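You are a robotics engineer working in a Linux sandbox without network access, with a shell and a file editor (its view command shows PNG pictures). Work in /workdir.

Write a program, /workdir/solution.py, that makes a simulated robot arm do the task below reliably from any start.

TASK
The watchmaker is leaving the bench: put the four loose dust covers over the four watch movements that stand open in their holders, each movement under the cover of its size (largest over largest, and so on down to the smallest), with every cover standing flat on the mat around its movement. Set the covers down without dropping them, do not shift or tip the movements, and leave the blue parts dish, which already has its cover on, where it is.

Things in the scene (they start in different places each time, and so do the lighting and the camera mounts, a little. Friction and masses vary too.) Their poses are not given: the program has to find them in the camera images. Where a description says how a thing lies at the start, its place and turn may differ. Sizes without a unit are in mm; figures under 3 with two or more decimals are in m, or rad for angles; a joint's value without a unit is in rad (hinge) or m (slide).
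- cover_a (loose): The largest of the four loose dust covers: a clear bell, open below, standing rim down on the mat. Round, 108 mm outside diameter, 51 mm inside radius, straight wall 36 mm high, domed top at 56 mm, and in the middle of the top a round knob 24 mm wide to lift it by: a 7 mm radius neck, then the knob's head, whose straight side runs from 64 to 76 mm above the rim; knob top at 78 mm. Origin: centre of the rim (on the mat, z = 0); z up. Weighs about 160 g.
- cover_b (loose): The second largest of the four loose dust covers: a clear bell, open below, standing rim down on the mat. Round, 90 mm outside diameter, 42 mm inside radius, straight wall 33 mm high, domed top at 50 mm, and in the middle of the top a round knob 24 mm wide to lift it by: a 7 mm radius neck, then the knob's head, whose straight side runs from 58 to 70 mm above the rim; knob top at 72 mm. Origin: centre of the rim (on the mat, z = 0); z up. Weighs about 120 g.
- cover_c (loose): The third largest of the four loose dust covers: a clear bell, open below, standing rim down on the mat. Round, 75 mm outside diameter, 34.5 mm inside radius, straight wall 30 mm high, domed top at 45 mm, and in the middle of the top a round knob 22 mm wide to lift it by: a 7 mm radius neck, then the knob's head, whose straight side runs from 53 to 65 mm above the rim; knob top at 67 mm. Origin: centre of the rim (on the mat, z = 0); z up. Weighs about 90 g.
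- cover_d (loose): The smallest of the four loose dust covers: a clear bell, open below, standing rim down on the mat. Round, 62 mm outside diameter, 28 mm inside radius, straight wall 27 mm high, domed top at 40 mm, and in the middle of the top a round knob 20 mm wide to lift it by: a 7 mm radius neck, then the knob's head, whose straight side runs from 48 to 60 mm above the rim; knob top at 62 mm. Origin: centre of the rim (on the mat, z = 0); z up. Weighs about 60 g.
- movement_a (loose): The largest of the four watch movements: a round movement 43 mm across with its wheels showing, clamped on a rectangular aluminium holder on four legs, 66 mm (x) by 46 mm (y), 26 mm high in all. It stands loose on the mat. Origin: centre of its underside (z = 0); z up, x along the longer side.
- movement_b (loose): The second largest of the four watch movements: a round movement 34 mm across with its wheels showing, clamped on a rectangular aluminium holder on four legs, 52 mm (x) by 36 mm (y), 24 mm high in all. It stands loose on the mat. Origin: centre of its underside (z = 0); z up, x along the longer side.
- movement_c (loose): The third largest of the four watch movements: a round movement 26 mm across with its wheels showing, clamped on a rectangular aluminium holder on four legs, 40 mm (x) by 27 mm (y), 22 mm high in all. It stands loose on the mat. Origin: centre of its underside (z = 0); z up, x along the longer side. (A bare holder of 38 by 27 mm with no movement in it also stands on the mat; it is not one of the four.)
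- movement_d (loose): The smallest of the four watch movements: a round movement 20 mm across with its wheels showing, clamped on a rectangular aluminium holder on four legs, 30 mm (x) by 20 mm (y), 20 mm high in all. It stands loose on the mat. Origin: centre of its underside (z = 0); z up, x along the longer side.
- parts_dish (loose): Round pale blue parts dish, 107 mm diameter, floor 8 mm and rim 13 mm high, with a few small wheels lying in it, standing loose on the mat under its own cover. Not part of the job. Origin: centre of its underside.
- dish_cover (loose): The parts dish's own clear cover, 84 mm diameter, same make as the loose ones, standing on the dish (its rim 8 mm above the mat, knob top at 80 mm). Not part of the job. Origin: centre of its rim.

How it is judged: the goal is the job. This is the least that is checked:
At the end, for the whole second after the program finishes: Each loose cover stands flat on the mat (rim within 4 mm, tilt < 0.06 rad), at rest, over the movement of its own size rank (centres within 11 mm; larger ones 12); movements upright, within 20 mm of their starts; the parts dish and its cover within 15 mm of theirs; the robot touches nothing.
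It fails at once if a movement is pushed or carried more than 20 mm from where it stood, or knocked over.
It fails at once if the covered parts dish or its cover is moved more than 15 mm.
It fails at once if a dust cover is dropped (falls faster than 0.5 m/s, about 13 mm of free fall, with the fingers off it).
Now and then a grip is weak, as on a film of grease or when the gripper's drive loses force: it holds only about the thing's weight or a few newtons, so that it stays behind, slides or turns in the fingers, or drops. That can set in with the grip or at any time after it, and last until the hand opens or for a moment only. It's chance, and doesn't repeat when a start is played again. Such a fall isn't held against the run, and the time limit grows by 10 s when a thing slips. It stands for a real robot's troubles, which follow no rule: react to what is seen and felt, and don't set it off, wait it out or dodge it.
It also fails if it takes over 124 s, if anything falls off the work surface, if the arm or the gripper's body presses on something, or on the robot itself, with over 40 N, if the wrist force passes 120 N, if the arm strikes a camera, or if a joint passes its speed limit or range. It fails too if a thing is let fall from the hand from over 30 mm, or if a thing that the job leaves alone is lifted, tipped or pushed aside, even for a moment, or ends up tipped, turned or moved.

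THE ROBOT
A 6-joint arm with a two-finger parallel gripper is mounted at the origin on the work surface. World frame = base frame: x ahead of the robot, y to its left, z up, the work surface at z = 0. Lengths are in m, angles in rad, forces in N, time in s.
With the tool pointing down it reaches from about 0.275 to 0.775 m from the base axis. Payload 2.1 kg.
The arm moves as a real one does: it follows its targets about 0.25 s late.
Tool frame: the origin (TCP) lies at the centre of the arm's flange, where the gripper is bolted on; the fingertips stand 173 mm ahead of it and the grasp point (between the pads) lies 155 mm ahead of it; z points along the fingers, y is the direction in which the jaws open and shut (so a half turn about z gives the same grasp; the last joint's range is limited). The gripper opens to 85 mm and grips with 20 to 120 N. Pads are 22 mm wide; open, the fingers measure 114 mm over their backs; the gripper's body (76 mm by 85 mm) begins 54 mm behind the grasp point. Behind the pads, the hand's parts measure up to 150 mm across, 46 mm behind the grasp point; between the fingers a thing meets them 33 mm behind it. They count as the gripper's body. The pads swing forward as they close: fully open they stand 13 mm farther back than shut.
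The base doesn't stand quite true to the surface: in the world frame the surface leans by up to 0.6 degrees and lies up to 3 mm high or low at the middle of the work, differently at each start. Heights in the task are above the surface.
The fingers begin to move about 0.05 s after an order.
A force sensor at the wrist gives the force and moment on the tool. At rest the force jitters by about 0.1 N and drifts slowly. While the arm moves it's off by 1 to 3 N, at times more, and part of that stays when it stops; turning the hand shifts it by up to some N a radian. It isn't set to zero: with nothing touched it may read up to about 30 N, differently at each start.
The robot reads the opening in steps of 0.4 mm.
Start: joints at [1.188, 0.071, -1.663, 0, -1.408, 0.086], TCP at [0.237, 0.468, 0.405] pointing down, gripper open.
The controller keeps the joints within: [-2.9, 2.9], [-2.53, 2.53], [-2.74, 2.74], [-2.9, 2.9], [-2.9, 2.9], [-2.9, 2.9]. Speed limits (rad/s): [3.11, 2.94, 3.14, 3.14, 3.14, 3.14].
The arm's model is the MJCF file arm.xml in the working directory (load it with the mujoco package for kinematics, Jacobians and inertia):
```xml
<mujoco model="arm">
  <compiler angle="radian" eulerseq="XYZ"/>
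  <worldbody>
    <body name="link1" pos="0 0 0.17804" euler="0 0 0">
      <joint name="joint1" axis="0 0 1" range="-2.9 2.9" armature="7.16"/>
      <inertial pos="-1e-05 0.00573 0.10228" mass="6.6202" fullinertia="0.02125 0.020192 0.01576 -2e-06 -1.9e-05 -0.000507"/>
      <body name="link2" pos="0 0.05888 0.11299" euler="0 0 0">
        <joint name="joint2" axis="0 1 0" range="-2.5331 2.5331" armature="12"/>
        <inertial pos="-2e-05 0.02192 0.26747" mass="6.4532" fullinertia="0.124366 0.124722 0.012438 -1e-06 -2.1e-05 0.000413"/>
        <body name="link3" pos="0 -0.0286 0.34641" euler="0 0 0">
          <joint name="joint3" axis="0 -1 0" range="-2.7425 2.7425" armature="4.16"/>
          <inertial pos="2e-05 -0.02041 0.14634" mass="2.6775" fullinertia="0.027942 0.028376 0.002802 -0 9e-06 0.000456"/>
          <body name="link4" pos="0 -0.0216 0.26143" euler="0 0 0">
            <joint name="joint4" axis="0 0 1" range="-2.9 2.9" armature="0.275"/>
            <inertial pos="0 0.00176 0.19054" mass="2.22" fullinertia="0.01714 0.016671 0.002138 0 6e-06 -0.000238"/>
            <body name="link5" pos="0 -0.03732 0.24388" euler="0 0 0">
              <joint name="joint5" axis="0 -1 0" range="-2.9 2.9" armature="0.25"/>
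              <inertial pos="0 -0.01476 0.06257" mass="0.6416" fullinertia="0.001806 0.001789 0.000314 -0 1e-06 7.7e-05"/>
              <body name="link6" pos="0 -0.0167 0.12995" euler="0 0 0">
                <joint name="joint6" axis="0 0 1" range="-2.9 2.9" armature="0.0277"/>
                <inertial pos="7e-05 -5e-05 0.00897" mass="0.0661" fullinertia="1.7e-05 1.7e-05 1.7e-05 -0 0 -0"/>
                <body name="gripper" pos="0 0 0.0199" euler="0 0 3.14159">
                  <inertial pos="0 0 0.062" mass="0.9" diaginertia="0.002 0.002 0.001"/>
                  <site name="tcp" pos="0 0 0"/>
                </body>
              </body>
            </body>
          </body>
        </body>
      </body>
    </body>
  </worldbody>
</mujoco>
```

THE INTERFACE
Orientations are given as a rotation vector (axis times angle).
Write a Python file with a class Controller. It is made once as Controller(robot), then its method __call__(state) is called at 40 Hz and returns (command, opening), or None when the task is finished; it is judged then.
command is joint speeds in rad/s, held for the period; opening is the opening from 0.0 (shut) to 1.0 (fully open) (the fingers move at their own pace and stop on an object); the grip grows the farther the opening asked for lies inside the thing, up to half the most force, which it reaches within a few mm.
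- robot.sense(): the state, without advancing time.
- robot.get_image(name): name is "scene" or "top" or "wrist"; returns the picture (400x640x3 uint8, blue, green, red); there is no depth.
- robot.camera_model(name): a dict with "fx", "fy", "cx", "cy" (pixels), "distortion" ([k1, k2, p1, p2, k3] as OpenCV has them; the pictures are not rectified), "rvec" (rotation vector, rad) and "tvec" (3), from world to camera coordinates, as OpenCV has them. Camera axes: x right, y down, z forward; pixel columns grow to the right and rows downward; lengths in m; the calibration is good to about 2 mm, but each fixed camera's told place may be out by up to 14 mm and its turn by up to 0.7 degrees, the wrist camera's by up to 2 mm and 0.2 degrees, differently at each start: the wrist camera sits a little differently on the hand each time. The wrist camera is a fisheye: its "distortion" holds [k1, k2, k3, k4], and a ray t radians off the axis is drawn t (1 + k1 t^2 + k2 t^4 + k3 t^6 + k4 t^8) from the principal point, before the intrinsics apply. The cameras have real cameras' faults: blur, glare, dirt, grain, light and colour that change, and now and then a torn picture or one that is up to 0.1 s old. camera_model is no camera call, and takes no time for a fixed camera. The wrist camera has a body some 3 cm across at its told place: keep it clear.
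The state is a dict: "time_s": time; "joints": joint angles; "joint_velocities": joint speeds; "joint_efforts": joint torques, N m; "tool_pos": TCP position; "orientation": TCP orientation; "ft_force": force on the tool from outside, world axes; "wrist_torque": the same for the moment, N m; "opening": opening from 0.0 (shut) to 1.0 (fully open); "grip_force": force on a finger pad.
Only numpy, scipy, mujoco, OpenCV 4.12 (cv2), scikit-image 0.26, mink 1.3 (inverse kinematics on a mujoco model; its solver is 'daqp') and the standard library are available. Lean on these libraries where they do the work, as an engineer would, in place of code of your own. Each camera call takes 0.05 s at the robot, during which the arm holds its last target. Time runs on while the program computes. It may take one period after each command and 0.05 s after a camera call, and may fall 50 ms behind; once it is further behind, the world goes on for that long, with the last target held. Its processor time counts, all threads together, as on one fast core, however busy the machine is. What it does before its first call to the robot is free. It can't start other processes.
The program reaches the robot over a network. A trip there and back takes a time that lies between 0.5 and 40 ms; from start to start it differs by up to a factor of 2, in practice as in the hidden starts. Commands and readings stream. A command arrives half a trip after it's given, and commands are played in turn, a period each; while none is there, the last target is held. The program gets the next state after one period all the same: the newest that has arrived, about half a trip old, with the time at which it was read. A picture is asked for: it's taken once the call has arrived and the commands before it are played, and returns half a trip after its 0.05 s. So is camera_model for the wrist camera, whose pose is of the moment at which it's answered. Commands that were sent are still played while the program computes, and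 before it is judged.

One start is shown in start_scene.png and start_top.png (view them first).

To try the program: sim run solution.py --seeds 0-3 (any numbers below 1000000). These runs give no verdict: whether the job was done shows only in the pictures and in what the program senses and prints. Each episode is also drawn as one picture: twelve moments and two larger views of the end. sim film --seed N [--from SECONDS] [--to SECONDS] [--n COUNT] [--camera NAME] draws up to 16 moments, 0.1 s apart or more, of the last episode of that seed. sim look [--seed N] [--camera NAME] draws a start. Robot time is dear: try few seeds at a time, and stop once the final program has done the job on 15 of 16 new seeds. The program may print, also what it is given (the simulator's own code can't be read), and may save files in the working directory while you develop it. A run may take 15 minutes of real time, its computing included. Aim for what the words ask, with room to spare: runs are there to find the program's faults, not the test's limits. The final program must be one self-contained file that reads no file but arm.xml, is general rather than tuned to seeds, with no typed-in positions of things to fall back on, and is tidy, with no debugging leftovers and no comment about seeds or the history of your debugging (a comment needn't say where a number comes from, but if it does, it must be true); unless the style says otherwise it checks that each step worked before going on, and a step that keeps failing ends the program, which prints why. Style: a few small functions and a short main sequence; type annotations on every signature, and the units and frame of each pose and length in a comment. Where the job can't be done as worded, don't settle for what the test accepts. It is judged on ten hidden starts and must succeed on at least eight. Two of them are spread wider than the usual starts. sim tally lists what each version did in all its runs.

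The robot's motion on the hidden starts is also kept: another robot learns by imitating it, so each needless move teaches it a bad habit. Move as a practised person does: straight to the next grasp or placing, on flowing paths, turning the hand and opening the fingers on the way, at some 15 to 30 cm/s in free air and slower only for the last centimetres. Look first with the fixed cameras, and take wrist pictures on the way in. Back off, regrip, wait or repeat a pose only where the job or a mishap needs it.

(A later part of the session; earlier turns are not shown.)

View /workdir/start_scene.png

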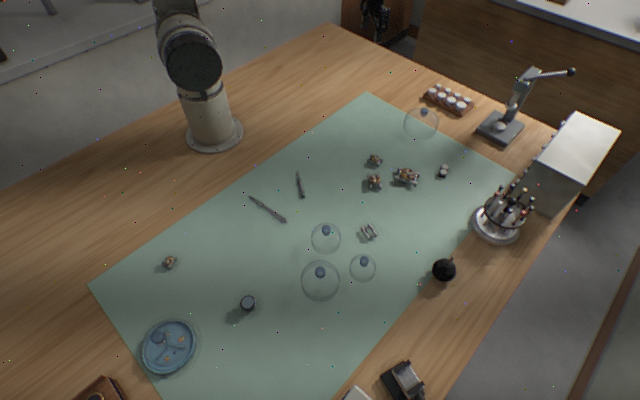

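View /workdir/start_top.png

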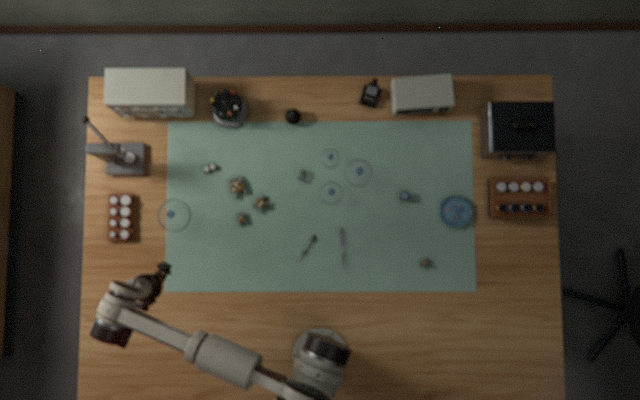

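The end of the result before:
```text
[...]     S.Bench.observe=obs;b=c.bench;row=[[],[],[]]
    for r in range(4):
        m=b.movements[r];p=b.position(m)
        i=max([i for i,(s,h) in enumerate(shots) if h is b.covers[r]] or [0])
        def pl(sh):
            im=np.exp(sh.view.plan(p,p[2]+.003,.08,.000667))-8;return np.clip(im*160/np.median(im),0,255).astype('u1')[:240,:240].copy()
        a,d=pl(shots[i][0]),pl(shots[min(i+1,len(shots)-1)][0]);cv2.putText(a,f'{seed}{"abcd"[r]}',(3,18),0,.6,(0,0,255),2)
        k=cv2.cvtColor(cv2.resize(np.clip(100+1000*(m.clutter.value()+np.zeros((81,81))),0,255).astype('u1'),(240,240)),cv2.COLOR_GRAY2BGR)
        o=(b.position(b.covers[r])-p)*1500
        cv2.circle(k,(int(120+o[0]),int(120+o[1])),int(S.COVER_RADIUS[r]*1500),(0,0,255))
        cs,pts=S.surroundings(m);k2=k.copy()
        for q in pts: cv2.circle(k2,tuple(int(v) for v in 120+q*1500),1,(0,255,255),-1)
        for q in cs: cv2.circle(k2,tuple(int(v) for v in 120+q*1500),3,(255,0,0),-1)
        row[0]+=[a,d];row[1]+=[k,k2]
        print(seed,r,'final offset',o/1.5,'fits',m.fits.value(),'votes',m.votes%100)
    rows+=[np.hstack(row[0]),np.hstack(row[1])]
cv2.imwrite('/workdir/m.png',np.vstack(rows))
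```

```bash
cd /workdir && cat dev/tail.py; ls dev/data | head -80; cat dev/h.py; python dev/replay.py 103 > /tmp/o; grep -n "Mishap\|down" /tmp/o; python dev/replay.py 106 >/tmp/o2;  grep -n "Mishap\|down" /tmp/o2
```

```text


import pickle as _pk, time as _tm
_C=Controller
class _R:
    def __init__(s,r): s.r=r; s.calls=[]
    def sense(s): v=s.r.sense(); s.calls.append(('sense',None,v)); return v
    def get_image(s,n): v=s.r.get_image(n); s.calls.append(('img',n,v)); return v
    def camera_model(s,n): v=s.r.camera_model(n); s.calls.append(('cam',n,v)); return v
class Controller(_C):
    def __init__(s,robot):
        s.rr=_R(robot); s.log=[]; super().__init__(s.rr)
    def __call__(s,st):
        s.rr.calls.append(('tick',None,st))
        try: o=super().__call__(st)
        except Exception:
            import traceback; print(traceback.format_exc()); o=None
        g=s.steps;n=[]
        while g is not None and hasattr(g,'gi_code'): n.append(g.gi_code.co_name); g=g.gi_yieldfrom
        s.log.append(dict(st=st,tip=s.arm.tip,target=s.arm.target(),ph='/'.join(n[1:-1]),op=s.arm.opening,hang=0))
        if o is None:
            f=f'dev/data/r_{_tm.time_ns()}.pkl'; _pk.dump(dict(calls=s.rr.calls,log=s.log),open(f,'wb')); print(f)
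        return o
c1.pkl
c10.pkl
c11.pkl
c12.pkl
c13.pkl
c14.pkl
c15.pkl
c16.pkl
c17.pkl
c18.pkl
c19.pkl
c2.pkl
c20.pkl
c21.pkl
c22.pkl
c23.pkl
c24.pkl
c3.pkl
c4.pkl
c5.pkl
c6.pkl
c7.pkl
c8.pkl
c9.pkl
p0_1440.pkl
r1.pkl
r100.pkl
r101.pkl
r102.pkl
r103.pkl
r104.pkl
r105.pkl
r106.pkl
r107.pkl
r11.pkl
r12.pkl
r16.pkl
r17.pkl
r2.pkl
r20.pkl
r22.pkl
r24.pkl
r6.pkl
set.bin
import sys,pickle,numpy as np
np.set_printoptions(precision=1,suppress=True,linewidth=160)
L=pickle.load(open(f'/workdir/dev/data/r{sys.argv[1]}.pkl','rb'))['log']
a,b,k=map(float,sys.argv[2:5])
for i,l in enumerate(L):
    s=l['st']
    if a<s['time_s']<b and i%k==0: print(f"{s['time_s']:.2f} {l['ph']:22s}",l['tip']*1000,(l['target']-l['tip'])*1000,s['ft_force'],f"gap {s['opening']*85:.1f} ({l['op']*1000:.0f}) grip {s['grip_force']:.0f}")
20:Mishap with cover d: it slipped from the fingers.
51:down 3 1.5 offset [ 0.2 -0.2] gap 47.9 lever 0.18 slip [0. 0. 0.]
81:down 2 -0.4 offset [0.2 0.1] gap 79.3 lever 0.43 slip [0. 0. 0.]
111:down 1 1.3 offset [ 0.2 -0.1] gap 73.9 lever 0.53 slip [0. 0. 0.]
137:down 0 0.9 offset [ 8.2 -2.8] gap 3.5 lever 0.69 slip [0. 0. 0.]
39:down 1 -1.7 offset [0.4 0.2] gap 11.0 lever 0.13 slip [0. 0. 0.]
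67:down 3 -0.0 offset [0.5 0. ] gap 13.0 lever 0.48 slip [0. 0. 0.]
83:Mishap with cover c: it slipped from the fingers.
92:Mishap with cover c: it slipped from the fingers.
111:down 2 0.2 offset [ 0.5 -0. ] gap 61.5 lever 0.07 slip [0. 0. 0.]
150:down 0 -0.2 offset [0.5 0.1] gap 40.3 lever 0.14 slip [0. 0. 0.]
```

```bash
cd /workdir && grep -n "^t \|Mishap" /tmp/o2 | sed -n 10,30p; python dev/h.py 106 17 28 3; grep -n "^t \|Mishap" /tmp/o | head -10;  python dev/h.py 103 3 9 3
```

```text
57:t 10.25 tip [0.66 0.2  0.09] v [ 0.01  0.   -0.06]
61:t 12.475 tip [0.66 0.15 0.1 ] v [-0.02 -0.21  0.01]
64:t 13.0 tip [0.65 0.1  0.09] v [-0.   -0.03 -0.03]
68:t 15.375 tip [0.65 0.09 0.08] v [0.   0.   0.13]
71:t 16.075 tip [0.63 0.05 0.1 ] v [-0.08 -0.2   0.01]
74:t 16.8 tip [ 0.56 -0.11  0.1 ] v [-0.11 -0.24 -0.  ]
79:t 17.375 tip [ 0.54 -0.17  0.09] v [-0.01 -0.03 -0.06]
83:Mishap with cover c: it slipped from the fingers.
84:t 19.625 tip [ 0.54 -0.17  0.1 ] v [0.   0.   0.02]
88:t 20.2 tip [ 0.54 -0.18  0.09] v [-0.01 -0.   -0.06]
92:Mishap with cover c: it slipped from the fingers.
93:t 22.4583 tip [ 0.53 -0.17  0.1 ] v [0.   0.   0.02]
97:t 23.0417 tip [ 0.53 -0.17  0.09] v [-0.   -0.   -0.07]
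101:t 25.375 tip [ 0.52 -0.09  0.1 ] v [-0.03  0.24  0.01]
106:t 25.9083 tip [ 0.51 -0.04  0.1 ] v [-0.01  0.03 -0.02]
112:t 28.2167 tip [ 0.51 -0.04  0.08] v [ 0.   -0.    0.12]
117:t 29.45 tip [ 0.51 -0.23  0.1 ] v [-0.01 -0.28 -0.  ]
122:t 30.1833 tip [ 0.5  -0.41  0.1 ] v [-0.   -0.27 -0.  ]
126:t 30.7417 tip [ 0.5  -0.47  0.1 ] v [ 0.   -0.02 -0.04]
130:t 34.1 tip [ 0.46 -0.15  0.16] v [-0.04  0.28 -0.  ]
137:t 34.8333 tip [0.44 0.03 0.16] v [-0.03  0.26 -0.  ]
17.07 pick/approach/follow   [ 542.5 -156.1  103.6] [ -6.4 -19.3  -9.3] [ 4.7 -5.6  2.6] gap 50.1 (50) grip 0
17.15 pick/approach/follow   [ 540.2 -162.9  102.6] [ -4.1 -12.5 -14. ] [ 5.1 -5.8  2.9] gap 50.1 (50) grip 0
17.23 pick/approach/follow   [ 538.9 -168.   100.8] [ -2.8  -7.4 -18. ] [ 5.5 -5.8  3. ] gap 50.1 (50) grip 0
17.30 pick/descend           [ 537.4 -172.9   92.4] [ -1.3  -2.6 -14.3] [ 4.9 -5.9  2.7] gap 50.1 (50) grip 0
17.45 pick/descend           [ 536.8 -173.7   87.4] [ -0.8  -1.8 -13.2] [ 4.8 -5.4  2.6] gap 50.1 (50) grip 0
17.52 pick/descend           [ 536.5 -174.3   83.6] [ -0.7  -1.5 -13.7] [ 4.7 -6.4  2.1] gap 50.1 (50) grip 0
17.60 pick/descend           [ 536.6 -174.7   80.5] [ -0.9  -1.2 -16.1] [ 4.3 -5.8  2.4] gap 50.1 (50) grip 0
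17.68 pick/descend           [ 536.6 -175.1   77.2] [ -1.   -0.8 -19.4] [ 5.3 -6.5  2.7] gap 50.1 (50) grip 0
17.75 pick/descend           [ 536.6 -175.4   73.2] [ -0.9  -0.5 -21.3] [ 4.9 -5.8  2.7] gap 50.1 (50) grip 0
17.82 pick/descend           [ 536.4 -175.6   68.3] [ -0.8  -0.3 -20.1] [ 5.2 -5.2  2.7] gap 50.1 (50) grip 0
17.90 pick/descend           [ 536.2 -175.8   62.6] [ -0.6  -0.1 -15.8] [ 5.4 -5.6  2.5] gap 50.1 (50) grip 0
17.98 pick/descend           [ 535.9 -175.8   57.2] [ -0.3  -0.1 -10.5] [ 4.2 -5.6  2.2] gap 50.1 (50) grip 0
18.05 pick/descend           [ 535.7 -175.8   53. ] [-0.1 -0.1 -6.2] [ 4.6 -5.6  2.8] gap 50.1 (50) grip 0
18.12 pick                   [ 535.7 -175.9   50.3] [-0.  -0.  -3.6] [ 4.8 -5.9  2.3] gap 50.1 (19) grip 0
18.20 pick                   [ 535.9 -175.9   49. ] [-0.2  0.  -2.3] [ 4.5 -5.6  2.2] gap 50.1 (19) grip 0
18.27 pick                   [ 536.  -176.    48.4] [-0.4  0.1 -1.6] [ 4.4 -5.7  2.2] gap 40.5 (19) grip 0
18.35 pick                   [ 536.1 -176.    48. ] [-0.5  0.1 -1.3] [ 4.6 -5.4  2.5] gap 29.5 (19) grip 0
18.43 place/approach/follow  [ 536.2 -176.    47.9] [-0.5  0.1 -1.2] [ 1.8 -4.6 16. ] gap 19.9 (19) grip 38
18.50 place/approach/follow  [ 536.2 -176.    47.9] [-0.5  0.1 -0.3] [ 2.  -4.3 18.8] gap 19.9 (19) grip 41
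18.57 place/approach/follow  [ 536.2 -176.    47.9] [-0.5  0.1  3. ] [ 1.8 -4.4 18.9] gap 19.9 (19) grip 41
18.65 place/approach/follow  [ 536.2 -176.    47.7] [-0.5  0.1 10. ] [ 4.8 -5.9  1.5] gap 19.9 (19) grip 41
18.73 place/approach/follow  [ 535.9 -176.    47.8] [-0.2  0.1 19.6] [ 5.  -5.6  1.3] gap 21.3 (19) grip 9
18.80 place/approach/follow  [ 534.8 -175.7   49.5] [ 0.9 -0.2 29.1] [ 4.6 -5.1  1. ] gap 21.3 (19) grip 6
18.88 place/approach/follow  [ 534.7 -175.7   54.6] [ 0.9 -0.2 34.5] [ 4.1 -6.   1.6] gap 21.3 (19) grip 5
18.95 place/approach/follow  [ 535.3 -175.8   62.7] [ 0.2  0.7 34.4] [ 4.4 -5.5  2.2] gap 21.3 (19) grip 2
19.02 withdraw               [ 536.  -176.    72.3] [-0.6  1.6 26.7] [ 4.9 -6.6  2.5] gap 19.2 (50) grip 0
19.10 withdraw               [ 536.4 -176.1   81.8] [-1.   1.7 17.2] [ 5.  -6.   2.9] gap 21.3 (50) grip 0
19.18 withdraw/follow        [ 536.6 -176.    89.5] [-1.2  1.6  9.6] [ 5.  -5.6  2.9] gap 32.3 (50) grip 0
19.25 withdraw/follow        [ 536.4 -175.7   94.1] [-1.   1.2  5.3] [ 4.8 -6.   2.2] gap 43.4 (50) grip 0
19.32 withdraw/follow        [ 536.  -175.2   96.3] [-0.6  0.8  3.9] [ 4.4 -5.5  2.2] gap 49.7 (50) grip 0
19.40 withdraw/follow        [ 535.7 -174.9   97.4] [-0.3  0.5  3.9] [ 4.8 -5.6  2.2] gap 50.1 (50) grip 0
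19.48 withdraw/follow        [ 535.5 -174.7   98.3] [-0.1  0.3  4.1] [ 4.9 -5.6  2.4] gap 50.1 (50) grip 0
19.55 pick/approach/follow   [ 535.5 -174.6  100.5] [-0.1  0.1  2.5] [ 4.4 -6.2  1.9] gap 50.1 (50) grip 0
19.70 pick/approach/follow   [ 535.6 -174.5  101.6] [-0.3  0.1  1.2] [ 4.6 -6.   2.5] gap 50.1 (50) grip 0
19.77 pick/approach/follow   [ 535.7 -174.5  102.3] [-0.6 -0.1 -1.3] [ 4.5 -6.2  2.4] gap 50.1 (50) grip 0
19.85 pick/approach/follow   [ 535.7 -174.5  102.7] [-1.  -0.4 -5.2] [ 4.6 -6.1  2.6] gap 50.1 (50) grip 0
19.93 pick/approach/follow   [ 535.7 -174.5  102.8] [ -1.4  -0.8 -10.3] [ 4.5 -6.1  2.5] gap 50.1 (50) grip 0
20.00 pick/approach/follow   [ 536.2 -174.6  102.5] [ -2.3  -0.9 -15.9] [ 4.5 -6.   2.7] gap 50.1 (50) grip 0
20.07 pick/approach/follow   [ 536.2 -174.7  100.3] [ -2.5  -1.  -19.2] [ 4.5 -5.8  3. ] gap 50.1 (50) grip 0
20.23 pick/descend           [ 534.9 -175.1   90.9] [ -1.2  -0.6 -14.2] [ 4.5 -6.2  2. ] gap 50.1 (50) grip 0
20.30 pick/descend           [ 534.2 -175.3   86.2] [ -0.6  -0.4 -13.3] [ 5.1 -5.4  1.5] gap 50.1 (50) grip 0
20.38 pick/descend           [ 534.1 -175.5   82.7] [ -0.5  -0.2 -14.5] [ 5.1 -6.   2.1] gap 50.1 (50) grip 0
20.45 pick/descend           [ 534.2 -175.7   79.5] [ -0.6  -0.1 -17.3] [ 4.8 -6.2  2.4] gap 50.1 (50) grip 0
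20.52 pick/descend           [ 534.2 -175.8   76. ] [ -0.7   0.  -20.2] [ 4.9 -6.2  2.6] gap 50.1 (50) grip 0
20.60 pick/descend           [ 534.2 -175.8   71.7] [ -0.7   0.1 -21.2] [ 4.5 -6.   2.3] gap 50.1 (50) grip 0
20.68 pick/descend           [ 534.1 -175.8   66.4] [ -0.6   0.1 -18.8] [ 4.4 -6.   2.3] gap 50.1 (50) grip 0
20.75 pick/descend           [ 533.9 -175.8   60.8] [ -0.4   0.1 -13.9] [ 4.  -5.7  1.7] gap 50.1 (50) grip 0
20.82 pick/descend           [ 533.7 -175.8   55.7] [-0.2  0.  -8.8] [ 5.1 -5.2  2. ] gap 50.1 (50) grip 0
20.90 pick/descend           [ 533.5 -175.8   52. ] [-0.  -0.  -5.1] [ 4.5 -5.7  1.7] gap 50.1 (50) grip 0
20.98 pick                   [ 533.6 -175.8   49.9] [-0.1  0.  -3. ] [ 4.1 -5.6  2. ] gap 50.1 (19) grip 0
21.05 pick                   [ 533.8 -175.8   48.8] [-0.3  0.1 -2. ] [ 4.5 -5.9  2. ] gap 47.6 (19) grip 0
21.12 pick                   [ 533.9 -175.9   48.3] [-0.4  0.1 -1.5] [ 4.4 -6.   2. ] gap 37.0 (19) grip 0
21.20 pick                   [ 534.  -175.9   48. ] [-0.5  0.1 -1.2] [ 4.8 -5.7  2.2] gap 25.6 (19) grip 0
21.27 place/approach/follow  [ 534.1 -175.9   48. ] [-0.5  0.2 -1.1] [ 2.9 -3.8 16.7] gap 19.9 (19) grip 43
21.35 place/approach/follow  [ 534.1 -175.9   48. ] [-0.5  0.2  0.4] [ 2.9 -3.8 17.1] gap 19.9 (19) grip 43
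21.43 place/approach/follow  [ 534.1 -175.9   48. ] [-0.5  0.2  4.9] [ 2.8 -3.7 17. ] gap 19.9 (19) grip 43
21.50 place/approach/follow  [ 534.1 -175.9   47.9] [-0.5  0.2 12.9] [ 4.8 -5.8  1.5] gap 19.9 (19) grip 42
21.57 place/approach/follow  [ 533.4 -175.8   48.2] [ 0.2  0.  23. ] [ 4.6 -5.6  0.7] gap 21.3 (19) grip 9
21.65 place/approach/follow  [ 532.5 -175.5   50.9] [ 1.  -0.2 31.5] [ 4.4 -5.5  0.7] gap 21.3 (19) grip 8
21.73 place/approach/follow  [ 532.7 -175.6   57.1] [ 0.8 -0.1 35.1] [ 4.6 -5.9  1.4] gap 21.3 (19) grip 6
21.80 place/approach/follow  [ 533.4 -175.8   65.9] [-0.1  1.5 33.1] [ 4.4 -6.   2.3] gap 20.3 (19) grip 0
21.88 withdraw               [ 534.1 -175.9   75.7] [-0.8  1.7 23.4] [ 5.  -5.9  3. ] gap 18.8 (50) grip 0
21.95 withdraw/follow        [ 534.4 -176.    84.8] [-1.1  1.7 14.2] [ 4.8 -6.2  2.9] gap 24.9 (50) grip 0
22.02 withdraw/follow        [ 534.4 -175.8   91.4] [-1.1  1.5  7.7] [ 4.4 -6.   2.4] gap 35.9 (50) grip 0
22.10 withdraw/follow        [ 534.2 -175.4   95.1] [-0.9  1.1  4.6] [ 4.4 -6.1  2.4] gap 46.9 (50) grip 0
22.18 withdraw/follow        [ 533.8 -175.    96.8] [-0.5  0.7  3.8] [ 4.3 -6.   2.6] gap 50.1 (50) grip 0
22.25 withdraw/follow        [ 533.5 -174.7   97.8] [-0.2  0.4  4. ] [ 4.8 -6.5  2.2] gap 50.1 (50) grip 0
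22.32 withdraw/follow        [ 533.4 -174.5   98.7] [-0.1  0.3  4. ] [ 4.7 -6.1  2.3] gap 50.1 (50) grip 0
22.48 pick/approach/follow   [ 533.5 -174.4  101. ] [-0.2  0.2  2. ] [ 4.5 -5.9  1.8] gap 50.1 (50) grip 0
22.56 pick/approach/follow   [ 533.5 -174.4  102. ] [-0.3  0.1  0.4] [ 4.4 -6.   2.1] gap 50.1 (50) grip 0
22.63 pick/approach/follow   [ 533.6 -174.4  102.6] [-0.5 -0.1 -2.5] [ 4.5 -5.7  2.2] gap 50.1 (50) grip 0
22.71 pick/approach/follow   [ 533.6 -174.4  102.8] [-0.7 -0.4 -6.8] [ 4.3 -5.7  2.2] gap 50.1 (50) grip 0
22.78 pick/approach/follow   [ 533.6 -174.4  102.8] [ -1.   -0.7 -12.3] [ 4.2 -5.9  2.1] gap 50.1 (50) grip 0
22.86 pick/approach/follow   [ 534.3 -174.6  102.1] [ -1.9  -0.8 -17.5] [ 4.4 -6.1  2.8] gap 50.1 (50) grip 0
22.93 pick/approach/follow   [ 534.3 -174.6   99.1] [ -1.9  -0.9 -19.7] [ 4.1 -6.   2.5] gap 50.1 (50) grip 0
23.09 pick/descend           [ 533.1 -175.    88.6] [ -0.7  -0.5 -13.2] [ 5.1 -7.   2.1] gap 50.1 (50) grip 0
23.17 pick/descend           [ 532.7 -175.2   84.5] [ -0.3  -0.3 -13.1] [ 4.1 -6.   1.8] gap 50.1 (50) grip 0
23.24 pick/descend           [ 532.7 -175.3   81.4] [ -0.4  -0.1 -15.1] [ 4.4 -6.   3.1] gap 50.1 (50) grip 0
23.32 pick/descend           [ 532.9 -175.5   78.3] [ -0.5   0.  -18.3] [ 4.3 -6.1  2.6] gap 50.1 (50) grip 0
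23.39 pick/descend           [ 532.9 -175.6   74.6] [ -0.6   0.1 -20.9] [ 4.7 -5.9  3.6] gap 50.1 (50) grip 0
23.47 pick/descend           [ 533.  -175.6   70. ] [ -0.6   0.1 -20.8] [ 4.8 -6.3  2.3] gap 50.1 (50) grip 0
23.54 pick/descend           [ 532.9 -175.6   64.5] [ -0.5   0.1 -17.4] [ 5.2 -6.3  2.3] gap 50.1 (50) grip 0
23.62 pick/descend           [ 532.6 -175.6   58.9] [ -0.3   0.1 -12.1] [ 4.5 -6.7  1.8] gap 50.1 (50) grip 0
23.69 pick/descend           [ 532.4 -175.5   54.2] [-0.1  0.  -7.4] [ 3.9 -6.   2.4] gap 50.1 (50) grip 0
23.77 pick/descend           [ 532.3 -175.5   51.1] [ 0.   0.  -4.3] [ 4.4 -6.4  2. ] gap 50.1 (50) grip 0
23.84 pick                   [ 532.5 -175.5   49.4] [-0.1  0.1 -2.6] [ 5.  -6.1  2.5] gap 50.1 (19) grip 0
23.92 pick                   [ 532.7 -175.6   48.6] [-0.3  0.1 -1.8] [ 4.3 -6.3  2.2] gap 44.1 (19) grip 0
23.99 pick                   [ 532.8 -175.6   48.2] [-0.4  0.1 -1.4] [ 4.7 -5.8  2.5] gap 33.0 (19) grip 0
24.07 pick                   [ 532.8 -175.6   47.9] [-0.5  0.2 -1.1] [ 4.4 -5.9  2.5] gap 22.0 (19) grip 0
24.14 place/approach/follow  [ 532.9 -175.7   48. ] [-0.5  0.2 -0.8] [ 2.5 -4.6 17.6] gap 19.9 (19) grip 43
24.22 place/approach/follow  [ 532.9 -175.7   48. ] [-0.5  0.2  1.6] [ 2.3 -4.7 17.6] gap 19.9 (19) grip 43
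24.29 place/approach/follow  [ 532.9 -175.7   48. ] [-0.5  0.2  7.2] [ 2.3 -4.8 17.6] gap 19.9 (19) grip 43
24.37 place/approach/follow  [ 532.8 -175.6   48.1] [-0.5  0.2 15.9] [ 4.6 -6.1  4.8] gap 19.9 (19) grip 42
24.44 place/approach/follow  [ 532.  -175.4   48.9] [ 0.3 -0.  26. ] [ 4.2 -6.1  0.9] gap 19.9 (19) grip 42
24.52 place/approach/follow  [ 531.3 -175.3   52.4] [ 1.1 -0.2 33.4] [ 4.1 -6.2  0.7] gap 19.9 (19) grip 42
24.59 place/approach/follow  [ 531.7 -175.4   59.6] [ 0.6  0.2 35.3] [ 4.7 -5.7  1.6] gap 19.9 (19) grip 42
24.67 place/approach/follow  [ 532.4 -175.5   68.9] [-0.4  2.6 31.7] [ 4.8 -5.9  2.3] gap 19.9 (19) grip 42
24.74 place/approach/follow  [ 532.9 -175.7   78.7] [-1.8  8.3 24.3] [ 3.7 -5.   2.5] gap 19.9 (19) grip 42
24.82 place/approach/follow  [ 533.  -175.5   87.4] [-3.4 18.  16. ] [ 4.2 -5.7  2.4] gap 19.9 (19) grip 42
24.89 place/approach/follow  [ 532.7 -173.7   93.9] [-5.3 30.3  9.5] [ 4.5 -6.1  0.9] gap 19.9 (19) grip 42
24.97 place/approach/follow  [ 532.5 -169.3   98.5] [-7.7 43.5  4.8] [ 5.1 -7.1  2.2] gap 19.9 (19) grip 42
25.04 place/approach/follow  [ 531.1 -161.3  100.8] [-9.4 55.1  2.6] [ 5.  -6.5  2.2] gap 19.9 (19) grip 42
25.12 place/approach/follow  [ 529.1 -149.7  101.8] [-10.3  63.1   1.6] [ 5.5 -6.1  1.6] gap 19.9 (19) grip 42
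25.19 place/approach/follow  [ 526.7 -135.   102.6] [-10.6  66.2   0.8] [ 5.2 -6.3  2.7] gap 19.9 (19) grip 42
25.27 place/approach/follow  [ 524.2 -118.2  103.2] [-10.4  64.    0.1] [ 4.2 -6.2  1.6] gap 19.9 (19) grip 42
25.43 place/approach/follow  [519.1 -81.9 104.1] [-6.9 37.9 -0.9] [ 4.9 -4.4  0.9] gap 19.9 (19) grip 42
25.50 place/approach/follow  [517.2 -69.3 104.4] [-6.  31.  -1.9] [ 4.7 -5.   1.5] gap 19.9 (19) grip 42
25.57 place/approach/follow  [515.7 -59.9 104.3] [-5.  23.8 -3.6] [ 4.7 -5.4  2. ] gap 19.9 (19) grip 42
25.65 place/approach/follow  [514.2 -52.  103.7] [-3.6 16.2 -5.7] [ 4.9 -5.3  2.1] gap 19.9 (19) grip 42
25.73 place/approach/follow  [513.  -45.8 102.9] [-2.4 10.  -8. ] [ 3.8 -4.7  1.3] gap 19.9 (19) grip 42
25.80 place/approach/follow  [512.2 -41.7 101.6] [-1.6  5.9 -9.6] [ 4.4 -4.5  2.1] gap 19.9 (19) grip 42
25.96 place/seat/descend     [511.5 -37.9  97.4] [-0.9  2.1 -7.8] [ 4.5 -5.3  1.5] gap 19.9 (19) grip 42
26.03 place/seat/descend     [511.1 -37.2  95.3] [-0.6  1.5 -8. ] [ 3.8 -5.4  1.8] gap 19.9 (19) grip 42
26.11 place/seat/descend     [511.  -36.8  93.4] [-0.5  1.2 -9.4] [ 4.2 -5.2  2. ] gap 19.9 (19) grip 42
26.18 place/seat/descend     [511.  -36.5  91.4] [ -0.5   0.9 -12.2] [ 4.3 -5.2  1.7] gap 19.9 (19) grip 42
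26.26 place/seat/descend     [511.  -36.2  89.1] [ -0.5   0.6 -16.1] [ 4.  -5.7  1.6] gap 19.9 (19) grip 42
26.33 place/seat/descend     [511.1 -36.   86.1] [ -0.6   0.4 -19.6] [ 3.7 -5.4  1.3] gap 19.9 (19) grip 42
26.41 place/seat/descend     [511.1 -35.8  82. ] [ -0.6   0.3 -21.3] [ 3.9 -4.8  2.1] gap 19.9 (19) grip 42
26.48 place/seat/descend     [511.  -35.8  76.9] [ -0.5   0.2 -20.9] [ 4.2 -4.7  2.5] gap 19.9 (19) grip 42
26.56 place/seat/descend     [510.9 -35.7  71.3] [ -0.4   0.1 -18.3] [ 4.7 -5.1  1.3] gap 19.9 (19) grip 42
26.63 place/seat/descend     [510.7 -35.7  65.7] [ -0.2   0.1 -14.3] [ 4.  -6.   1.3] gap 19.9 (19) grip 42
26.71 place/seat/descend     [510.6 -35.7  60.9] [ -0.1   0.1 -10.2] [ 3.9 -5.1  0.6] gap 19.9 (19) grip 42
26.78 place/seat/descend     [510.5 -35.7  57.2] [-0.1  0.1 -7.3] [ 4.3 -5.   1.5] gap 19.9 (19) grip 42
26.86 place/seat/descend     [510.6 -35.6  54.7] [-0.1  0.1 -5.5] [ 4.7 -5.   1.7] gap 19.9 (19) grip 42
26.93 place/seat/descend     [510.8 -35.6  53. ] [-0.3  0.  -4.6] [ 4.6 -5.2  1.4] gap 19.9 (19) grip 42
27.01 place/seat/descend     [510.9 -35.6  51.8] [-0.4  0.  -4.2] [ 4.7 -5.1  1.4] gap 19.9 (19) grip 42
27.08 place/seat/descend     [510.9 -35.6  50.8] [-0.5  0.  -3.9] [ 4.5 -5.1  2. ] gap 19.9 (19) grip 42
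27.16 place/seat/descend     [510.9 -35.6  49.8] [-0.5 -0.  -3.7] [ 4.9 -4.7  1.6] gap 19.9 (19) grip 42
27.23 place/seat/descend     [510.9 -35.6  48.9] [-0.4 -0.  -3.5] [ 4.6 -4.9  2. ] gap 19.9 (19) grip 42
27.31 place/seat             [510.9 -35.6  48.6] [-0.5  0.   0.9] [ 1.3 -4.4 21.7] gap 19.9 (19) grip 44
27.38 place/seat             [511.  -35.6  48.6] [-0.5 -0.   0.9] [-0.2 -4.8 22.1] gap 19.9 (19) grip 44
27.46 withdraw               [511.  -35.6  48.6] [-0.5 -0.   0.9] [-0.1 -4.9 20.1] gap 19.9 (50) grip 44
27.53 withdraw/follow        [511.  -35.6  48.6] [-0.5 -0.   0.9] [ 4.5 -4.9  3.3] gap 25.9 (50) grip 0
27.61 withdraw/follow        [510.9 -35.6  48.5] [-0.4 -0.   1.8] [ 4.7 -5.1  3.1] gap 37.0 (50) grip 0
27.68 withdraw/follow        [510.6 -35.6  48.7] [-0.1 -0.   5. ] [ 4.5 -5.2  2.8] gap 48.0 (50) grip 0
27.76 withdraw/follow        [510.4 -35.6  49. ] [ 0.1 -0.  11.3] [ 4.4 -4.9  2.6] gap 50.1 (50) grip 0
27.83 withdraw/follow        [510.  -35.6  50.1] [ 0.5 -0.  19.8] [ 4.3 -5.3  2.2] gap 50.1 (50) grip 0
27.91 withdraw/follow        [509.9 -35.6  52.9] [ 0.6 -0.  27.9] [ 4.2 -5.4  2.1] gap 50.1 (50) grip 0
27.98 withdraw/follow        [510.1 -35.6  58.1] [ 0.4 -0.  32.7] [ 3.6 -5.3  1.9] gap 50.1 (50) grip 0
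1:t 0.725 tip [0.24 0.47 0.23] v [ 0.  0. -0.]
6:t 1.3333 tip [0.27 0.46 0.22] v [ 0.15 -0.06 -0.09]
11:t 2.0667 tip [0.42 0.39 0.13] v [ 0.24 -0.1  -0.13]
16:t 2.675 tip [0.48 0.37 0.09] v [ 0.02 -0.01 -0.07]
20:Mishap with cover d: it slipped from the fingers.
21:t 4.875 tip [0.48 0.37 0.11] v [ 0.   -0.    0.01]
26:t 5.4833 tip [0.48 0.37 0.09] v [-0.   -0.01 -0.1 ]
30:t 9.3083 tip [ 0.47 -0.1   0.14] v [-0.01 -0.28  0.  ]
38:t 10.0417 tip [ 0.46 -0.28  0.14] v [-0.01 -0.26 -0.  ]
46:t 10.725 tip [ 0.46 -0.34  0.11] v [-0.   -0.01 -0.12]
3.08 pick/descend           [478.2 370.3  68.9] [  0.9  -1.6 -22.6] [ 3.2 -0.8 19.2] gap 50.1 (50) grip 0
3.15 pick/descend           [478.7 369.7  63.2] [  0.5  -1.  -20.1] [ 3.4 -1.2 19.7] gap 50.1 (50) grip 0
3.23 pick/descend           [478.8 369.2  57.1] [  0.3  -0.5 -14.7] [ 3.4 -1.5 19.4] gap 50.1 (50) grip 0
3.30 pick/descend           [478.8 368.8  51.5] [ 0.3 -0.1 -9.2] [ 3.5 -1.6 19.6] gap 50.1 (50) grip 0
3.38 pick/descend           [478.8 368.6  47.5] [ 0.4  0.1 -5.2] [ 3.  -1.3 19.1] gap 50.1 (50) grip 0
3.45 pick                   [478.9 368.6  45.2] [ 0.2  0.1 -2.9] [ 3.4 -1.3 19.5] gap 50.1 (17) grip 0
3.52 pick                   [479.1 368.7  44.1] [ 0.1 -0.  -1.8] [ 3.4 -1.1 19.4] gap 47.6 (17) grip 0
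3.60 pick                   [479.2 368.8  43.6] [-0.1 -0.1 -1.2] [ 3.5 -1.2 19.5] gap 37.0 (17) grip 0
3.67 pick                   [479.2 368.8  43.2] [-0.1 -0.1 -0.9] [ 3.6 -1.1 19.6] gap 25.6 (17) grip 0
3.75 place/approach/follow  [479.4 368.8  43.2] [-0.2 -0.1 -0.7] [ 0.8 -1.3 33.9] gap 18.1 (17) grip 40
3.83 place/approach/follow  [479.4 368.8  43.2] [-0.2 -0.1  0.8] [ 0.7 -1.3 33.3] gap 17.8 (17) grip 41
3.90 place/approach/follow  [479.4 368.8  43. ] [-0.2 -0.1  5.7] [ 3.5 -1.4 18.4] gap 17.8 (17) grip 40
3.98 place/approach/follow  [479.4 368.8  43. ] [-0.2 -0.1 14.7] [ 3.5 -1.3 18.6] gap 18.8 (17) grip 17
4.05 place/approach/follow  [478.8 368.3  43.4] [ 0.3  0.4 27. ] [ 3.3 -1.  17.9] gap 19.5 (17) grip 5
4.12 place/approach/follow  [478.1 367.7  46.3] [ 1.   1.  39.4] [ 3.6 -1.1 18.6] gap 19.5 (17) grip 5
4.20 place/approach/follow  [478.3 367.8  53.4] [ 0.8  0.9 48.3] [ 3.1 -1.5 18.9] gap 19.5 (17) grip 3
4.28 withdraw               [478.8 368.2  64.1] [ 0.3  0.5 47.6] [ 3.4 -0.7 18.5] gap 17.1 (50) grip 0
4.35 withdraw               [479.3 368.7  77.2] [-0.2 -0.  34.4] [ 3.1 -2.  18.6] gap 17.1 (50) grip 0
4.42 withdraw/follow        [479.9 369.2  90.6] [-0.8 -0.5 21. ] [ 3.9 -1.  20.3] gap 26.6 (50) grip 0
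4.50 withdraw/follow        [480.3 369.6 100.5] [-1.2 -0.9 11.1] [ 4.2 -1.4 19.6] gap 37.7 (50) grip 0
4.58 withdraw/follow        [480.  369.3 105.7] [-0.9 -0.7  5.9] [ 3.6 -0.8 19.8] gap 48.7 (50) grip 0
4.65 withdraw/follow        [479.5 368.9 108. ] [-0.4 -0.2  3.7] [ 3.3 -0.9 19.4] gap 50.1 (50) grip 0
4.72 withdraw/follow        [479.2 368.6 109. ] [-0.1  0.1  2.6] [ 3.4 -1.4 19.1] gap 50.1 (50) grip 0
4.80 pick/approach/follow   [479.1 368.5 110.3] [0.1 0.2 1.3] [ 3.5 -1.1 19.2] gap 50.1 (50) grip 0
4.95 pick/approach/follow   [479.1 368.5 110.8] [0.  0.1 0.1] [ 3.3 -1.  19. ] gap 50.1 (50) grip 0
5.03 pick/approach/follow   [479.1 368.5 111.1] [-0.  -0.3 -3.1] [ 3.2 -1.2 19. ] gap 50.1 (50) grip 0
5.10 pick/approach/follow   [479.2 368.5 111.2] [-0.1 -0.9 -8.8] [ 3.4 -1.2 19.1] gap 50.1 (50) grip 0
5.17 pick/approach/follow   [479.4 368.7 111.2] [ -0.4  -1.7 -16.4] [ 3.6 -1.1 19.3] gap 50.1 (50) grip 0
5.25 pick/approach/follow   [479.9 368.9 109.8] [ -0.9  -2.5 -23.3] [ 4.1 -0.9 19.6] gap 50.1 (50) grip 0
5.33 pick/approach/follow   [479.8 368.4 105.6] [ -0.9  -2.3 -26.3] [ 2.8 -0.9 20.4] gap 50.1 (50) grip 0
5.40 pick/descend           [479.1 366.9  91.2] [ -0.2  -0.9 -17.3] [ 3.3 -0.4 19.6] gap 50.1 (50) grip 0
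5.56 pick/descend           [478.8 366.3  84.7] [  0.1  -0.3 -14.8] [ 4.  -1.2 18.9] gap 50.1 (50) grip 0
5.63 pick/descend           [478.7 366.   80.1] [  0.1   0.  -14.4] [ 3.1 -1.4 19. ] gap 50.1 (50) grip 0
5.71 pick/descend           [478.9 366.2  76.7] [ -0.2  -0.1 -16.4] [ 3.4 -0.3 20.1] gap 50.1 (50) grip 0
5.78 pick/descend           [479.1 366.3  73.1] [ -0.3  -0.2 -19.4] [ 3.  -0.7 19.4] gap 50.1 (50) grip 0
5.86 pick/descend           [479.1 366.3  69. ] [ -0.3  -0.2 -21.1] [ 3.1 -0.7 19.9] gap 50.1 (50) grip 0
5.93 pick/descend           [479.1 366.3  63.9] [ -0.3  -0.2 -19.8] [ 3.4 -0.2 20.1] gap 50.1 (50) grip 0
6.01 pick/descend           [479.  366.2  58.3] [ -0.2  -0.1 -15.5] [ 3.2 -0.7 19. ] gap 50.1 (50) grip 0
6.08 pick/descend           [478.8 366.   52.8] [ -0.    0.1 -10.2] [ 3.4 -1.2 19.7] gap 50.1 (50) grip 0
6.16 pick/descend           [478.6 365.9  48.6] [ 0.2  0.2 -5.9] [ 3.3 -1.3 19.3] gap 50.1 (50) grip 0
6.23 pick                   [478.6 365.9  45.9] [ 0.2  0.2 -3.2] [ 3.3 -1.3 19.2] gap 50.1 (17) grip 0
6.31 pick                   [478.8 366.   44.6] [ 0.   0.1 -1.9] [ 3.5 -0.8 19. ] gap 47.6 (17) grip 0
6.38 pick                   [478.9 366.1  44. ] [-0.1 -0.  -1.3] [ 3.6 -1.  19.1] gap 37.0 (17) grip 0
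6.46 pick                   [478.9 366.1  43.6] [-0.2 -0.1 -0.9] [ 3.5 -0.8 19.4] gap 25.6 (17) grip 0
6.53 place/approach/follow  [479.  366.2  43.6] [-0.2 -0.1 -0.8] [ 1.7 -2.6 34.1] gap 18.1 (17) grip 41
6.61 place/approach/follow  [479.  366.2  43.6] [-0.2 -0.1  0.8] [ 1.6 -2.5 33.5] gap 17.8 (17) grip 42
6.68 place/approach/follow  [479.  366.2  43.6] [-0.2 -0.1  5.6] [ 1.5 -2.6 33.5] gap 17.8 (17) grip 42
6.76 place/approach/follow  [479.  366.2  43.6] [-0.2 -0.1 14.4] [ 1.9 -2.7 28.6] gap 17.8 (17) grip 42
6.83 place/approach/follow  [478.7 365.9  44. ] [ 0.1  0.2 26.7] [ 3.6 -1.2 18.7] gap 17.8 (17) grip 41
6.91 place/approach/follow  [477.8 365.1  46.7] [ 1.   0.9 39.4] [ 3.6 -1.4 17.4] gap 17.8 (17) grip 41
6.98 place/approach/follow  [477.8 365.2  53.5] [ 1.   0.9 48.5] [ 3.3 -1.  17.4] gap 17.8 (17) grip 41
7.06 place/approach/follow  [478.3 365.6  64.2] [ 0.5  0.4 52.2] [ 3.3  0.  18.2] gap 17.8 (17) grip 41
7.13 place/approach/follow  [478.9 366.1  77.4] [-0.1 -0.1 50.1] [ 3.  -1.1 19.2] gap 17.8 (17) grip 41
7.21 place/approach/follow  [479.3 366.5  91.5] [-0.5 -1.9 43. ] [ 3.8 -1.5 18.4] gap 17.8 (17) grip 41
7.28 place/approach/follow  [479.5 366.7 105. ] [-0.9 -6.3 32.7] [ 4.4 -1.4 19.1] gap 17.8 (17) grip 41
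7.36 place/approach/follow  [479.6 366.5 116.6] [ -1.2 -14.5  21.7] [ 4.8 -1.2 19.3] gap 17.8 (17) grip 41
7.43 place/approach/follow  [479.4 365.1 125.1] [ -1.4 -25.7  13.2] [ 3.5 -0.1 19.5] gap 17.8 (17) grip 41
7.51 place/approach/follow  [479.3 361.7 130.8] [ -1.8 -39.1   7.5] [ 2.9  0.3 18.9] gap 17.8 (17) grip 41
7.58 place/approach/follow  [479. 355. 134.] [ -2.1 -52.    4.4] [ 3.  -1.1 18.7] gap 17.8 (17) grip 41
7.66 place/approach/follow  [478.4 344.5 135.4] [ -2.  -62.4   2.9] [ 3.5 -1.1 19.4] gap 17.8 (17) grip 41
7.73 place/approach/follow  [477.7 330.4 136.5] [ -2.  -69.3   1.9] [ 2.5 -0.4 19. ] gap 17.8 (17) grip 41
7.81 place/approach/follow  [477.5 314.  137.4] [ -2.4 -73.8   0.9] [ 3.5 -1.4 20.5] gap 17.8 (17) grip 41
7.88 place/approach/follow  [477.3 295.6 138.1] [ -2.8 -76.5   0.2] [ 3.1  0.1 20.5] gap 17.8 (17) grip 41
7.96 place/approach/follow  [476.9 276.1 138.6] [ -3.1 -77.9  -0.2] [ 4.1 -1.3 19.4] gap 17.8 (17) grip 41
8.03 place/approach/follow  [476.5 255.9 138.8] [ -3.3 -78.7  -0.5] [ 2.6 -0.8 20.4] gap 17.8 (17) grip 41
8.11 place/approach/follow  [476.  235.3 139. ] [ -3.4 -79.1  -0.7] [ 2.3 -2.3 18.2] gap 17.8 (17) grip 41
8.18 place/approach/follow  [475.5 214.5 139.1] [ -3.4 -79.4  -0.7] [ 2.5 -2.6 19. ] gap 17.8 (17) grip 41
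8.26 place/approach/follow  [474.9 193.7 139.1] [ -3.5 -79.5  -0.7] [ 2.2 -2.2 18.6] gap 17.8 (17) grip 41
8.33 place/approach/follow  [474.3 172.8 139.1] [ -3.5 -79.6  -0.7] [ 1.8 -2.7 19. ] gap 17.8 (17) grip 41
8.41 place/approach/follow  [473.6 151.9 139. ] [ -3.5 -79.7  -0.7] [ 2.3 -1.4 19.6] gap 17.8 (17) grip 41
8.48 place/approach/follow  [473.  130.9 139. ] [ -3.5 -79.7  -0.7] [ 3.  -2.3 19.4] gap 17.8 (17) grip 41
8.56 place/approach/follow  [472.4 110.  139. ] [ -3.5 -79.8  -0.6] [ 2.5 -0.1 18.8] gap 17.8 (17) grip 41
8.63 place/approach/follow  [471.8  89.1 138.9] [ -3.4 -79.8  -0.6] [ 3.6 -2.1 17.8] gap 17.8 (17) grip 41
8.71 place/approach/follow  [471.1  68.1 138.9] [ -3.4 -79.9  -0.6] [ 2.9 -1.9 18.4] gap 17.8 (17) grip 41
8.78 place/approach/follow  [470.5  47.2 138.9] [ -3.4 -80.   -0.5] [ 2.6 -1.2 19.2] gap 17.8 (17) grip 41
8.86 place/approach/follow  [469.9  26.3 138.8] [ -3.4 -80.1  -0.5] [ 2.  -1.9 17.9] gap 17.8 (17) grip 41
8.93 place/approach/follow  [469.2   5.4 138.8] [ -3.4 -80.1  -0.5] [ 1.4 -1.3 18.3] gap 17.8 (17) grip 41
```

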